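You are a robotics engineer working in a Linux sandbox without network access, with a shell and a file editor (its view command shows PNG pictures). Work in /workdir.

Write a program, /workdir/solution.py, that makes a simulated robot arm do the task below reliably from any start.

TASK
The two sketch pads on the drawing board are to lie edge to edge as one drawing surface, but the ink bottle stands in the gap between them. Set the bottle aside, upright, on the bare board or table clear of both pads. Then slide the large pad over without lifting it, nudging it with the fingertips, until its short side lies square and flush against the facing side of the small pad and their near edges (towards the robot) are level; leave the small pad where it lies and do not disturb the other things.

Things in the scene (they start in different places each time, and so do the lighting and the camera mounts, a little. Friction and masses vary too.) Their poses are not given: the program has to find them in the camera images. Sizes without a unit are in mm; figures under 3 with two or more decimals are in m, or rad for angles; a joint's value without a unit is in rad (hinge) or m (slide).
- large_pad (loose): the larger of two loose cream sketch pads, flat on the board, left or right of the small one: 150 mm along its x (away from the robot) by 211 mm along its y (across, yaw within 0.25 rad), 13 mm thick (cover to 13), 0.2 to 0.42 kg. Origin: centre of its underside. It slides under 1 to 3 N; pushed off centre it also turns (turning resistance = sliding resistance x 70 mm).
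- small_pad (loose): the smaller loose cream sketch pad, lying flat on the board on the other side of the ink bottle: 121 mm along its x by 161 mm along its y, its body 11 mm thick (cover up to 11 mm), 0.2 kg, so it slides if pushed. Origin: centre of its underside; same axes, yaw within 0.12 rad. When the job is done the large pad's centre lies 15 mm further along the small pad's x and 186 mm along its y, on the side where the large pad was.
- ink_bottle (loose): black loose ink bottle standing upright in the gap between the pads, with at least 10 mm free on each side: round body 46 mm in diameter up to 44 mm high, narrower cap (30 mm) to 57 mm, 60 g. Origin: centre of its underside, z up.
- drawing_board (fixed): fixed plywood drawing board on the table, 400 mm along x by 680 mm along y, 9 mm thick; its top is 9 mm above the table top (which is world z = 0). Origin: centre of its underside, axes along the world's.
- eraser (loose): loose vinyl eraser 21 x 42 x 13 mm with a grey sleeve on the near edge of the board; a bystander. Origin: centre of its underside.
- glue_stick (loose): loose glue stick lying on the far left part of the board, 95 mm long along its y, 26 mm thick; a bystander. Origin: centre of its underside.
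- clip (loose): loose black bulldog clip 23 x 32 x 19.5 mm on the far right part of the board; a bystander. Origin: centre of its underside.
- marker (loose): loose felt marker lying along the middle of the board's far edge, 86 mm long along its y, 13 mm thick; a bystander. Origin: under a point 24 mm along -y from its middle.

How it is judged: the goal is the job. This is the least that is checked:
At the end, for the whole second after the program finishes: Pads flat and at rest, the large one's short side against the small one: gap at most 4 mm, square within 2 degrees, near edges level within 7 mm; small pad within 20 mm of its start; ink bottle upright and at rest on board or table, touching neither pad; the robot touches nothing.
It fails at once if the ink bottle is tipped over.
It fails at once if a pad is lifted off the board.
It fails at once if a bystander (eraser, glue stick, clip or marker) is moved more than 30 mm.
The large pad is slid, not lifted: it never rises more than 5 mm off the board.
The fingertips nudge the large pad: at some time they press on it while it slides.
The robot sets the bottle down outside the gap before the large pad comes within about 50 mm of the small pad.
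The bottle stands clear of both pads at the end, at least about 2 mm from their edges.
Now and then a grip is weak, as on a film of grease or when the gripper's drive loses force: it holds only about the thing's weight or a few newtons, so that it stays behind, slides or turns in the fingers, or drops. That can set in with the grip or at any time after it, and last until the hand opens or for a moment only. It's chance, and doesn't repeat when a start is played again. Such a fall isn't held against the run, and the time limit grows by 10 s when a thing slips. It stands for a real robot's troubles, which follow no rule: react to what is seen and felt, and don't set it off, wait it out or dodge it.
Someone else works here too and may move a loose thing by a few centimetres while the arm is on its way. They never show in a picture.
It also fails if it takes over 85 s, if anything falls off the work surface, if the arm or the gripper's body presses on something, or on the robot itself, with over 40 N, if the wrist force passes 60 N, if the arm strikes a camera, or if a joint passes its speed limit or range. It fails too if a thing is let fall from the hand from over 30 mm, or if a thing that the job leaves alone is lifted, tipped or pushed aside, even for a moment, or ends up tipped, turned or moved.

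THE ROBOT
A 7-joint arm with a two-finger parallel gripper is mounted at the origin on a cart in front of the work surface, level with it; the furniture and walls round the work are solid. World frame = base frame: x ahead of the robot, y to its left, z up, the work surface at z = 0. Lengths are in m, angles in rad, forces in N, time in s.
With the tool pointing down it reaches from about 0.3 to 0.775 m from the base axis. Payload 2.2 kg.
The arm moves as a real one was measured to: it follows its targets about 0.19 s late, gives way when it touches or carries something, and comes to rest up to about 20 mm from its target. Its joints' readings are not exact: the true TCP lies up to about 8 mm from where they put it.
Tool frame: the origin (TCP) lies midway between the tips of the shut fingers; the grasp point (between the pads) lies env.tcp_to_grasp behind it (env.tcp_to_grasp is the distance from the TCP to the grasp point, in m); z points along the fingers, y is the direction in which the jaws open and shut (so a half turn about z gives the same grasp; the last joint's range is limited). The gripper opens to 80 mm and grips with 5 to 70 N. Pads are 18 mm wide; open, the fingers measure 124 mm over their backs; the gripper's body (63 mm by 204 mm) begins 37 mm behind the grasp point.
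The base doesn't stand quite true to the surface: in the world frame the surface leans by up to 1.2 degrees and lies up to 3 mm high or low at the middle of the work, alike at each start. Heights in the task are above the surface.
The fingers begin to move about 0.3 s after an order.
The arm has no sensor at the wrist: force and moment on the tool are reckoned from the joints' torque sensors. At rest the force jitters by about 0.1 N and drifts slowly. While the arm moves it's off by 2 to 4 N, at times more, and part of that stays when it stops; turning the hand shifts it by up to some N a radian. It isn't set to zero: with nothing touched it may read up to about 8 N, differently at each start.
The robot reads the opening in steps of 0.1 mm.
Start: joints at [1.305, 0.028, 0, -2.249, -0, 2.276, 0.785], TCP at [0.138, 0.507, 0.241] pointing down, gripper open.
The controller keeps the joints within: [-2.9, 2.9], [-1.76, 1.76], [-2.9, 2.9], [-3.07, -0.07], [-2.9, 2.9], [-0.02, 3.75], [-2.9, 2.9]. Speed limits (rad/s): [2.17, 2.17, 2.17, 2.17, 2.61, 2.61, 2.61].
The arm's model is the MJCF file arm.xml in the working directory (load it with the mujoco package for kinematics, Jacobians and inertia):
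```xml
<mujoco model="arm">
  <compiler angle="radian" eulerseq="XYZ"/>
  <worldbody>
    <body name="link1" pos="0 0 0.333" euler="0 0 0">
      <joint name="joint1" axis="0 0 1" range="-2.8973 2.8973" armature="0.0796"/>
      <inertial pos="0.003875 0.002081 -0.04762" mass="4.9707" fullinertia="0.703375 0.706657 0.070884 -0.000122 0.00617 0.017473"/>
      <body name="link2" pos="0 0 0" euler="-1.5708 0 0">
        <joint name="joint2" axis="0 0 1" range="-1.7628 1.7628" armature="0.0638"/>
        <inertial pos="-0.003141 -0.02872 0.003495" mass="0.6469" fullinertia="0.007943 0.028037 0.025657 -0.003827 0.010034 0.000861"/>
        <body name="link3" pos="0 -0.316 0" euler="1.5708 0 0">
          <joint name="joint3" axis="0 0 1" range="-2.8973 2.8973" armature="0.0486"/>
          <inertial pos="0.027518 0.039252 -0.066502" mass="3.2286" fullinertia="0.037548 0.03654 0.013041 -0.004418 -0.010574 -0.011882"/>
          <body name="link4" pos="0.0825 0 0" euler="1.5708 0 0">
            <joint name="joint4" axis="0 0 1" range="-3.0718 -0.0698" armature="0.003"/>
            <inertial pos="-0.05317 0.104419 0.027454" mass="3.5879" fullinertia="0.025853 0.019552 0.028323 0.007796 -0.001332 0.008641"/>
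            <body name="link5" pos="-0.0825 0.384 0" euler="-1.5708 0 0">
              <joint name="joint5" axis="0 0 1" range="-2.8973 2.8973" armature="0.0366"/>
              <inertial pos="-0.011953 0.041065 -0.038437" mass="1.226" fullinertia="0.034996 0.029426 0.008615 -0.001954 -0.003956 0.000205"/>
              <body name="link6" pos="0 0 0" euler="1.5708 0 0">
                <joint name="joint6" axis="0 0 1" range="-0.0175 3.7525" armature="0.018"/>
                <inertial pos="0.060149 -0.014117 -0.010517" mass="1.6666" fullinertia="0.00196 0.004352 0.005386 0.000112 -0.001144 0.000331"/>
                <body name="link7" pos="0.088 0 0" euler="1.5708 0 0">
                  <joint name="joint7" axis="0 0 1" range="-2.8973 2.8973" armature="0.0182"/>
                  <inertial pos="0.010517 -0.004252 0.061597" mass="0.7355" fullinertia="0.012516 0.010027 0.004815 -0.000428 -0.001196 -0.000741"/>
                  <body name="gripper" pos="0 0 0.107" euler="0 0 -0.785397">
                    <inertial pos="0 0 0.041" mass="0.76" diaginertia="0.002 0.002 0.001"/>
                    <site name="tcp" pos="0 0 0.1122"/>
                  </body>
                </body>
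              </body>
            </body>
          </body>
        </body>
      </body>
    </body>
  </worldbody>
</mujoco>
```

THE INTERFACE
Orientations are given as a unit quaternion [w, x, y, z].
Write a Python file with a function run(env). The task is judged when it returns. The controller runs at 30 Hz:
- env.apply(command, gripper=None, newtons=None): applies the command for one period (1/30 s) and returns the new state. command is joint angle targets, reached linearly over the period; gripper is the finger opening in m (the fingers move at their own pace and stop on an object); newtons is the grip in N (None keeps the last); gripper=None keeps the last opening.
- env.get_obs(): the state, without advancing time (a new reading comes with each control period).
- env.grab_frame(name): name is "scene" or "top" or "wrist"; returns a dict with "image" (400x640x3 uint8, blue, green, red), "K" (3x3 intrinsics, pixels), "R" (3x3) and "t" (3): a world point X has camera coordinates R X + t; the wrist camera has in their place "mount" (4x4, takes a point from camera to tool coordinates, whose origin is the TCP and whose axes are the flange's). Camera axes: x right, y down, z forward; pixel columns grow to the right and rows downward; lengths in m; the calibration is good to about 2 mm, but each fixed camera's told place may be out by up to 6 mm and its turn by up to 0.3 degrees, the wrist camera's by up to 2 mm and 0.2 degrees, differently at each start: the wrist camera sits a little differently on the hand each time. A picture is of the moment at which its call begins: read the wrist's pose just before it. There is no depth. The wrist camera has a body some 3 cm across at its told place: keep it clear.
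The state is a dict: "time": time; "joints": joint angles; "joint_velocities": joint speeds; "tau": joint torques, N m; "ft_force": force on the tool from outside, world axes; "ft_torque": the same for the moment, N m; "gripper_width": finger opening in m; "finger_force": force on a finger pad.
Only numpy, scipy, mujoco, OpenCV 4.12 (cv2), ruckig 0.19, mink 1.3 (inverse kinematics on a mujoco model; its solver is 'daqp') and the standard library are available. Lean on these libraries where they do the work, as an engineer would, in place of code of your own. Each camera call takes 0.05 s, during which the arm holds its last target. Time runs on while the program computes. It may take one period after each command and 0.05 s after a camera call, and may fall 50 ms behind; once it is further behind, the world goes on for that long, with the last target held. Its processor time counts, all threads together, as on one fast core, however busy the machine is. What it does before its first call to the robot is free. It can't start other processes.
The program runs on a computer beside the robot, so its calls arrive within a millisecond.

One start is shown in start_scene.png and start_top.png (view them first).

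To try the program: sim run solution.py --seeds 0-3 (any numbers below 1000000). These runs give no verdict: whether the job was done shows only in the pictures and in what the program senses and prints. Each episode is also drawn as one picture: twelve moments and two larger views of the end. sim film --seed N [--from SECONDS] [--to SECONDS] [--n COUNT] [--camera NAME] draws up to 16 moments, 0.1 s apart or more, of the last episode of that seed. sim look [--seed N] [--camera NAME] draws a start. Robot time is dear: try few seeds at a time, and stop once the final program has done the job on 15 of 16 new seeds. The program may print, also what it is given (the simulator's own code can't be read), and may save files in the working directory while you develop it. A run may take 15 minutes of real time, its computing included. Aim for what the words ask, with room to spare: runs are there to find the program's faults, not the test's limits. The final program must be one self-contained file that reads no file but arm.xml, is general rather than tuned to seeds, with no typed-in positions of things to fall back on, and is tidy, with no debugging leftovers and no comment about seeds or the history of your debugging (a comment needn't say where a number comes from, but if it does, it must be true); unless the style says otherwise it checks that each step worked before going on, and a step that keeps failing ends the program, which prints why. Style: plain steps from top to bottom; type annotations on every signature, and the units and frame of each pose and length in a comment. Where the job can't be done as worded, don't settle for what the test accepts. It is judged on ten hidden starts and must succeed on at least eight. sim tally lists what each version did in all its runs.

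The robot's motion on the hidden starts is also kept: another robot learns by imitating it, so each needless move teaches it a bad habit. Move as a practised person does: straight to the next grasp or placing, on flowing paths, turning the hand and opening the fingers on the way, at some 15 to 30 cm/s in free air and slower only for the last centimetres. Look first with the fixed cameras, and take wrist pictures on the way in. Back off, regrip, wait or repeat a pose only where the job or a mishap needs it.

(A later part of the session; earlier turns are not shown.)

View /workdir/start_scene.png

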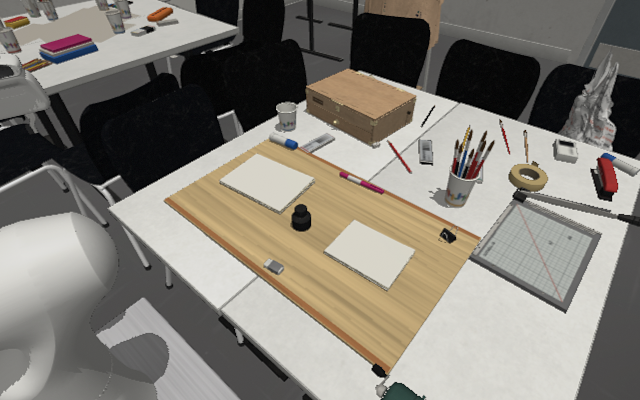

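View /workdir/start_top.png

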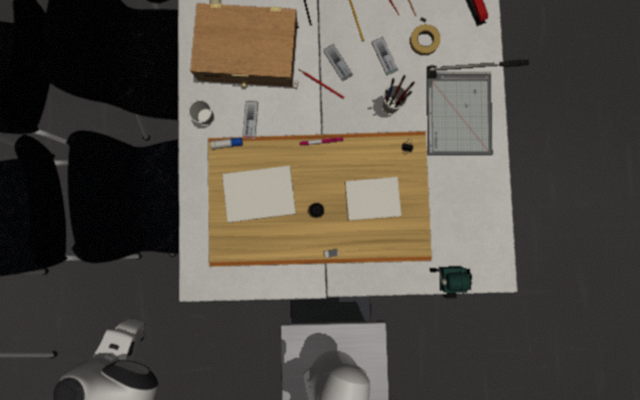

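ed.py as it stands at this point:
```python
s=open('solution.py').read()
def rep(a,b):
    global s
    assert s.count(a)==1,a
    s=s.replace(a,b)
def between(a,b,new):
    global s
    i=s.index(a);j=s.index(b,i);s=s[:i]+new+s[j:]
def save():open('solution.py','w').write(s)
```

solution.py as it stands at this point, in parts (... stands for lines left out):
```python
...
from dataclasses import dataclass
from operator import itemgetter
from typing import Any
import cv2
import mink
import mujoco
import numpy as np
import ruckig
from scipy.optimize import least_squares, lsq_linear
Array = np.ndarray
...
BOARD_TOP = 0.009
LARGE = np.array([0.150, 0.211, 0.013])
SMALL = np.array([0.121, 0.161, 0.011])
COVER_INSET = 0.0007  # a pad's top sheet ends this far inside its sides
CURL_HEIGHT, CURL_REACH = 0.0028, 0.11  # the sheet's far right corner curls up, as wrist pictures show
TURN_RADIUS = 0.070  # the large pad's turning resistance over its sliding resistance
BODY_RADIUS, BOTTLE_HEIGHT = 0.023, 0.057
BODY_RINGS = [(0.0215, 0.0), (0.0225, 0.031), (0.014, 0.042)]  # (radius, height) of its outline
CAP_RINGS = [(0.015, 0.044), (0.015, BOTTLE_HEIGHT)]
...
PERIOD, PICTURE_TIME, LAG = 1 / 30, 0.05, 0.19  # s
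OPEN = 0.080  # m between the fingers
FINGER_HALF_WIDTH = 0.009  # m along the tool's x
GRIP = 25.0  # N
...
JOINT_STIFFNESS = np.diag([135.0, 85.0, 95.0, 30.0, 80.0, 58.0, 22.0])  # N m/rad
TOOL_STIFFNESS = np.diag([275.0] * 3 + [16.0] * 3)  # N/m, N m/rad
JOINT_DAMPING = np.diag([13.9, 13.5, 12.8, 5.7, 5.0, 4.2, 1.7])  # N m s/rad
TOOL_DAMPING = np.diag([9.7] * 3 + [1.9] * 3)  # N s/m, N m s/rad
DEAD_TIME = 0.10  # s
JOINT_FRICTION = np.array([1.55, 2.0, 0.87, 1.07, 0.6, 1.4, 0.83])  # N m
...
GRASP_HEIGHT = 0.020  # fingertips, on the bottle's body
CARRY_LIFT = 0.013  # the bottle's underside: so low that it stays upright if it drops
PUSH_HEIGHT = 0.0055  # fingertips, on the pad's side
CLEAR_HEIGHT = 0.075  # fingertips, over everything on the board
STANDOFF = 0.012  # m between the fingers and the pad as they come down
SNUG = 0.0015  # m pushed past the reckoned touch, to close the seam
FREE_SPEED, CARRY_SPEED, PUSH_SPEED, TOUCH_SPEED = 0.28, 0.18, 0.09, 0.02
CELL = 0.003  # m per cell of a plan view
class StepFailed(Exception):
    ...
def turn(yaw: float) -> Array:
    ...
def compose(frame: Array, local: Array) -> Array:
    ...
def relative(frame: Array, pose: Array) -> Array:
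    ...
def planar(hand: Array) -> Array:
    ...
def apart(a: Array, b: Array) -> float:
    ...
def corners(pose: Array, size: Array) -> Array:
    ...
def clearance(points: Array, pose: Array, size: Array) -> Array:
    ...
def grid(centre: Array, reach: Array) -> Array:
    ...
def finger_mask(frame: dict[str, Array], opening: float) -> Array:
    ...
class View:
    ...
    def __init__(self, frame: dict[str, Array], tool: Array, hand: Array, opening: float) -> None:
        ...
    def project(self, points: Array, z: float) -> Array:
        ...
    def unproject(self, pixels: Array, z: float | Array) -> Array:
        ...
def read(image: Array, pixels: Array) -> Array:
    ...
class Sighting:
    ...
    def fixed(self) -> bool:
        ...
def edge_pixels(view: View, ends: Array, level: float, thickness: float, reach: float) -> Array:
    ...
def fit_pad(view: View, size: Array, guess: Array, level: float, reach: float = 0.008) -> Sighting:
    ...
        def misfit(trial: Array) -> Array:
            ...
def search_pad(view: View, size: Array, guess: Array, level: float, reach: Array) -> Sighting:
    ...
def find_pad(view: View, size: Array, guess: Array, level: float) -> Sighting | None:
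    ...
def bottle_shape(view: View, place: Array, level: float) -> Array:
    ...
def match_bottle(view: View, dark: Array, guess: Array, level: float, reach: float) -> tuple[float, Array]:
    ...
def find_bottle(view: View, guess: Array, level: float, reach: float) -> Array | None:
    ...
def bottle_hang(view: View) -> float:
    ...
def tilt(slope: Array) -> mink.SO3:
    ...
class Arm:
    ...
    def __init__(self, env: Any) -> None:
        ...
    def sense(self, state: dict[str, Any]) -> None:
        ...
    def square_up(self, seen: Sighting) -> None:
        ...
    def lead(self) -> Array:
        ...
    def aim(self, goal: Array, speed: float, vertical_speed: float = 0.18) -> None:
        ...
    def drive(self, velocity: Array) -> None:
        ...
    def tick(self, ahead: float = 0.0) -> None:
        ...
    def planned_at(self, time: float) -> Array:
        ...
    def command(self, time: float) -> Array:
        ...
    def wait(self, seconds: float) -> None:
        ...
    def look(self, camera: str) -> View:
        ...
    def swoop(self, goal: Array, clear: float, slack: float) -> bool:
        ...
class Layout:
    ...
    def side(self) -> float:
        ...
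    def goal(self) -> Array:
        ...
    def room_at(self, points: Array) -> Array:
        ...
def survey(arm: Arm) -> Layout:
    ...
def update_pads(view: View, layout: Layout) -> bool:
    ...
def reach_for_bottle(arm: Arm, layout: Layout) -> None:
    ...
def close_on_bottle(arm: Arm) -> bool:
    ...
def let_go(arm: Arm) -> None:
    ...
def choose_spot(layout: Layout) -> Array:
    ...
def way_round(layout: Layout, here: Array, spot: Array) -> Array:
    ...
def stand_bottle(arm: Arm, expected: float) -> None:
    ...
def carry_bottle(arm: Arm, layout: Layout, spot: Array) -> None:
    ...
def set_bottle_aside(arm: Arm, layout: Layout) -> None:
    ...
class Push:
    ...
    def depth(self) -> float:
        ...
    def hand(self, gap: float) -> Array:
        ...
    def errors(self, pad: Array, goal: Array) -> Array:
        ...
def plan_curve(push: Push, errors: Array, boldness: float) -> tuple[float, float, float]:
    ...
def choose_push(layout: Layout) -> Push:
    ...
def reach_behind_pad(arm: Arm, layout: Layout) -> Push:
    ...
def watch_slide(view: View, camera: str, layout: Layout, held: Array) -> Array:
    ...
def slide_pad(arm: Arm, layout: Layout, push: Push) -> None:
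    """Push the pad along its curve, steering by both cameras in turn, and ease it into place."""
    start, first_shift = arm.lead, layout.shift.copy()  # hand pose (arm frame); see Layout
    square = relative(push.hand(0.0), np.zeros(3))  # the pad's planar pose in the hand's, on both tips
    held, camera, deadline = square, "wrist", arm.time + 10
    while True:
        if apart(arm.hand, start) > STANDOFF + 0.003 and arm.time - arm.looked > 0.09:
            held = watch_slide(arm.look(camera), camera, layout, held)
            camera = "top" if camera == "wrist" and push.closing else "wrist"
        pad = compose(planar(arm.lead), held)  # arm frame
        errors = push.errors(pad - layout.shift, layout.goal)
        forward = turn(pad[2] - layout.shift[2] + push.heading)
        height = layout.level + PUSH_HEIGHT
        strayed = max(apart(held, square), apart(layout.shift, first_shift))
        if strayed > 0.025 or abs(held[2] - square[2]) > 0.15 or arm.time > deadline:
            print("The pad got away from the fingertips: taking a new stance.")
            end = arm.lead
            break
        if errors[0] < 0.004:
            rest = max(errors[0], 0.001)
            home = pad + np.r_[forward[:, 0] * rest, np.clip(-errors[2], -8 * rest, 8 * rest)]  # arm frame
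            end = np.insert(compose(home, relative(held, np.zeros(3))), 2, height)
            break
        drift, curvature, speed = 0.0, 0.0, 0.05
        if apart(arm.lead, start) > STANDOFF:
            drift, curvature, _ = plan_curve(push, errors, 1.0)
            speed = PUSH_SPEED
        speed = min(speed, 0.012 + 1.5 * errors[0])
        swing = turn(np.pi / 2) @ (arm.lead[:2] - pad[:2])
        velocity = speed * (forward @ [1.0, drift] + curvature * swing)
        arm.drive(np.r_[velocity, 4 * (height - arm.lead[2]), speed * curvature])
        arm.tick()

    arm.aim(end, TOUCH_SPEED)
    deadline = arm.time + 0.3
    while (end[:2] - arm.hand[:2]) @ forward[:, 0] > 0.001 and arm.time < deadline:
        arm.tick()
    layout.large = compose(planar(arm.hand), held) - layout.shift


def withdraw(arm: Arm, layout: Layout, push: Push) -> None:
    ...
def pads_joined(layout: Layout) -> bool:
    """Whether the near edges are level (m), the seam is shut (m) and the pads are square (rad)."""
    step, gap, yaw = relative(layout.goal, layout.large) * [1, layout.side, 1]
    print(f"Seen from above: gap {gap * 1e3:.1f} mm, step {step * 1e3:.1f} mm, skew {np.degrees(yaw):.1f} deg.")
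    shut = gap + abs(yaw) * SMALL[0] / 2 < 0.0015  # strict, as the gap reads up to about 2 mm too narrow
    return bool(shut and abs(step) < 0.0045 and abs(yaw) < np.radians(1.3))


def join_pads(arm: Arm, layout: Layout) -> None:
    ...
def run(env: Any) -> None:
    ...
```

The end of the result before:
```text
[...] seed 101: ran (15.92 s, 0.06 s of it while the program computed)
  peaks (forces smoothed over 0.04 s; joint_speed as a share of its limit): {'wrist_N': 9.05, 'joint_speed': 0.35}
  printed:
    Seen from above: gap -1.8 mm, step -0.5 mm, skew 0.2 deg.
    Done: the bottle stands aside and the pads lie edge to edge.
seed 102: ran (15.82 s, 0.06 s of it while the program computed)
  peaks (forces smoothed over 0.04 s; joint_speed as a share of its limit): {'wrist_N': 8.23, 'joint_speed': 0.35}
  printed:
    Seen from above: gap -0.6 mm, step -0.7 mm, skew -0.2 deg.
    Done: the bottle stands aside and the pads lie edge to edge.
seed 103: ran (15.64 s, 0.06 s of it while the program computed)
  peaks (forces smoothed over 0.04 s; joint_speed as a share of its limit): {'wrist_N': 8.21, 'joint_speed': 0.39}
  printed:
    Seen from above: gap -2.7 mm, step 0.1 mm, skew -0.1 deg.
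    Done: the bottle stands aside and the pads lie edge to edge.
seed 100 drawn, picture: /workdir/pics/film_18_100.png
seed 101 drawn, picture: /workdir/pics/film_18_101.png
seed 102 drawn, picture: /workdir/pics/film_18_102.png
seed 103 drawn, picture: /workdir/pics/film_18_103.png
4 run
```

```bash
cd /workdir; python - <<'E'
from ed import *
rep("< 0.0015  # strict, as the gap reads up to about 2 mm too narrow","< 0.001  # strict, as the gap reads up to 3 mm too narrow")
rep("    start, first_shift = arm.lead, layout.shift.copy()  # hand pose (arm frame); see Layout\n","    start = arm.lead  # hand pose, arm frame\n    first_shift = layout.shift.copy()  # m, rad: runs away if the hand leaves the pad behind\n")
rep("        height = layout.level + PUSH_HEIGHT\n","        height = layout.level + PUSH_HEIGHT  # z, arm frame\n")
save()
E
sim run solution.py --seeds 200-207 | tee f1.txt
cat > ends.py <<'E'
import sys,cv2,numpy as np,re
o=[]
for s,p in re.findall(r'seed (\d+) drawn, picture: (\S+)',open(sys.argv[1]).read()):
    im=cv2.imread(p);a=cv2.resize(im[50:215,60:260],(436,360),interpolation=2);b=cv2.resize(im[810:1010,750:1060],(558,360),interpolation=2);x=np.hstack([a,b]);cv2.putText(x,s,(5,30),0,1,(0,0,255),2);o.append(x)
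cv2.imwrite('m.png',np.vstack([np.hstack(o[i:i+2]) for i in range(0,len(o),2)]))
E
python ends.py f1.txt
```

View /workdir/m.png

```text
seed 200: ran (17.02 s, 0.05 s of it while the program computed)
  peaks (forces smoothed over 0.04 s; joint_speed as a share of its limit): {'wrist_N': 7.91, 'joint_speed': 0.36}
  printed:
    Seen from above: gap -2.0 mm, step 0.1 mm, skew 0.0 deg.
    Done: the bottle stands aside and the pads lie edge to edge.
seed 201: ran (14.42 s, 0.06 s of it while the program computed)
  peaks (forces smoothed over 0.04 s; joint_speed as a share of its limit): {'wrist_N': 8.8, 'joint_speed': 0.41}
  printed:
    Seen from above: gap -2.1 mm, step 0.6 mm, skew -0.0 deg.
    Done: the bottle stands aside and the pads lie edge to edge.
seed 202: ran (15.65 s, 0.05 s of it while the program computed)
  peaks (forces smoothed over 0.04 s; joint_speed as a share of its limit): {'wrist_N': 7.69, 'joint_speed': 0.35}
  printed:
    Seen from above: gap 0.1 mm, step -0.8 mm, skew 0.1 deg.
    Done: the bottle stands aside and the pads lie edge to edge.
seed 203: ran (15.72 s, 0.06 s of it while the program computed)
  peaks (forces smoothed over 0.04 s; joint_speed as a share of its limit): {'wrist_N': 7.9, 'joint_speed': 0.34}
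  printed:
    Seen from above: gap 0.5 mm, step -0.9 mm, skew 0.2 deg.
    Done: the bottle stands aside and the pads lie edge to edge.
seed 204: stopped at 6.77 s: the program stopped with an error, or used up its computing time (6.77 s, 0.06 s of it while the program computed)
  peaks (forces smoothed over 0.04 s; joint_speed as a share of its limit): {'wrist_N': 9.13, 'joint_speed': 0.34}
  printed:
    Traceback (most recent call last):
      File "/workdir/solution.py", line 850, in run
        set_bottle_aside(arm, layout)
        ~~~~~~~~~~~~~~~~^^^^^^^^^^^^^
      File "/workdir/solution.py", line 641, in set_bottle_aside
        let_go(arm)
        ~~~~~~^^^^^
      File "/workdir/solution.py", line 564, in let_go
        arm.tick()
        ~~~~~~~~^^
      File "/workdir/solution.py", line 393, in tick
        self.planner.calculate(self.motion, self.path)
        ~~~~~~~~~~~~~~~~~~~~~~^^^^^^^^^^^^^^^^^^^^^^^^
    ruckig.RuckigError: 
    [ruckig] error in step 2 in dof: 0 for t sync: 0.000000 input: 
    inp.current_position = [0.4184048420753861, -0.02804448094431781, 0.02559633803690366, 1.570796326794897]
    inp.current_velocity = [8.876273351442569e-14, -4.327980773853248e-19, -8.736472632993278e-19, 0]
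    inp.current_acceleration = [-4.367856670529582e-11, -1.561251128379126e-17, -1.387778780781446e-17, 0]
    inp.target_position = [0.4184048420753783, -0.02804448094431781, 0.02559633803690366, 1.570796326794897]
    inp.target_velocity = [0, 0, 0, 0]
    inp.target_acceleration = [0, 0, 0, 0]
    inp.max_velocity = [0.1272792206135595, 0.1272792206135976, 0.18, 0.3]
    inp.max_acceleration = [0.8, 0.8, 0.8, 4]
    inp.max_jerk = [6, 6, 6, 30]
    inp.max_position = [inf, inf, inf, inf]
    inp.min_position = [-inf, -inf, -inf, -inf]
seed 205: ran (15.52 s, 0.05 s of it while the program computed)
  peaks (forces smoothed over 0.04 s; joint_speed as a share of its limit): {'wrist_N': 9.24, 'joint_speed': 0.34}
  printed:
    Seen from above: gap 0.1 mm, step 1.9 mm, skew 0.2 deg.
    Done: the bottle stands aside and the pads lie edge to edge.
seed 206: ran (19.57 s, 0.06 s of it while the program computed)
  peaks (forces smoothed over 0.04 s; joint_speed as a share of its limit): {'wrist_N': 4.63, 'joint_speed': 0.34}
  printed:
    The bottle slipped: setting it down to grip it again.
    Seen from above: gap -2.4 mm, step -0.5 mm, skew -0.0 deg.
    Done: the bottle stands aside and the pads lie edge to edge.
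seed 207: ran (14.97 s, 0.06 s of it while the program computed)
  peaks (forces smoothed over 0.04 s; joint_speed as a share of its limit): {'wrist_N': 8.92, 'joint_speed': 0.34}
  printed:
    Seen from above: gap -0.8 mm, step -0.9 mm, skew 0.2 deg.
    Done: the bottle stands aside and the pads lie edge to edge.
seed 200 drawn, picture: /workdir/pics/film_26_200.png
seed 201 drawn, picture: /workdir/pics/film_26_201.png
seed 202 drawn, picture: /workdir/pics/film_26_202.png
seed 203 drawn, picture: /workdir/pics/film_26_203.png
seed 204 drawn, picture: /workdir/pics/film_26_204.png
seed 205 drawn, picture: /workdir/pics/film_26_205.png
seed 206 drawn, picture: /workdir/pics/film_26_206.png
seed 207 drawn, picture: /workdir/pics/film_26_207.png
8 run
```

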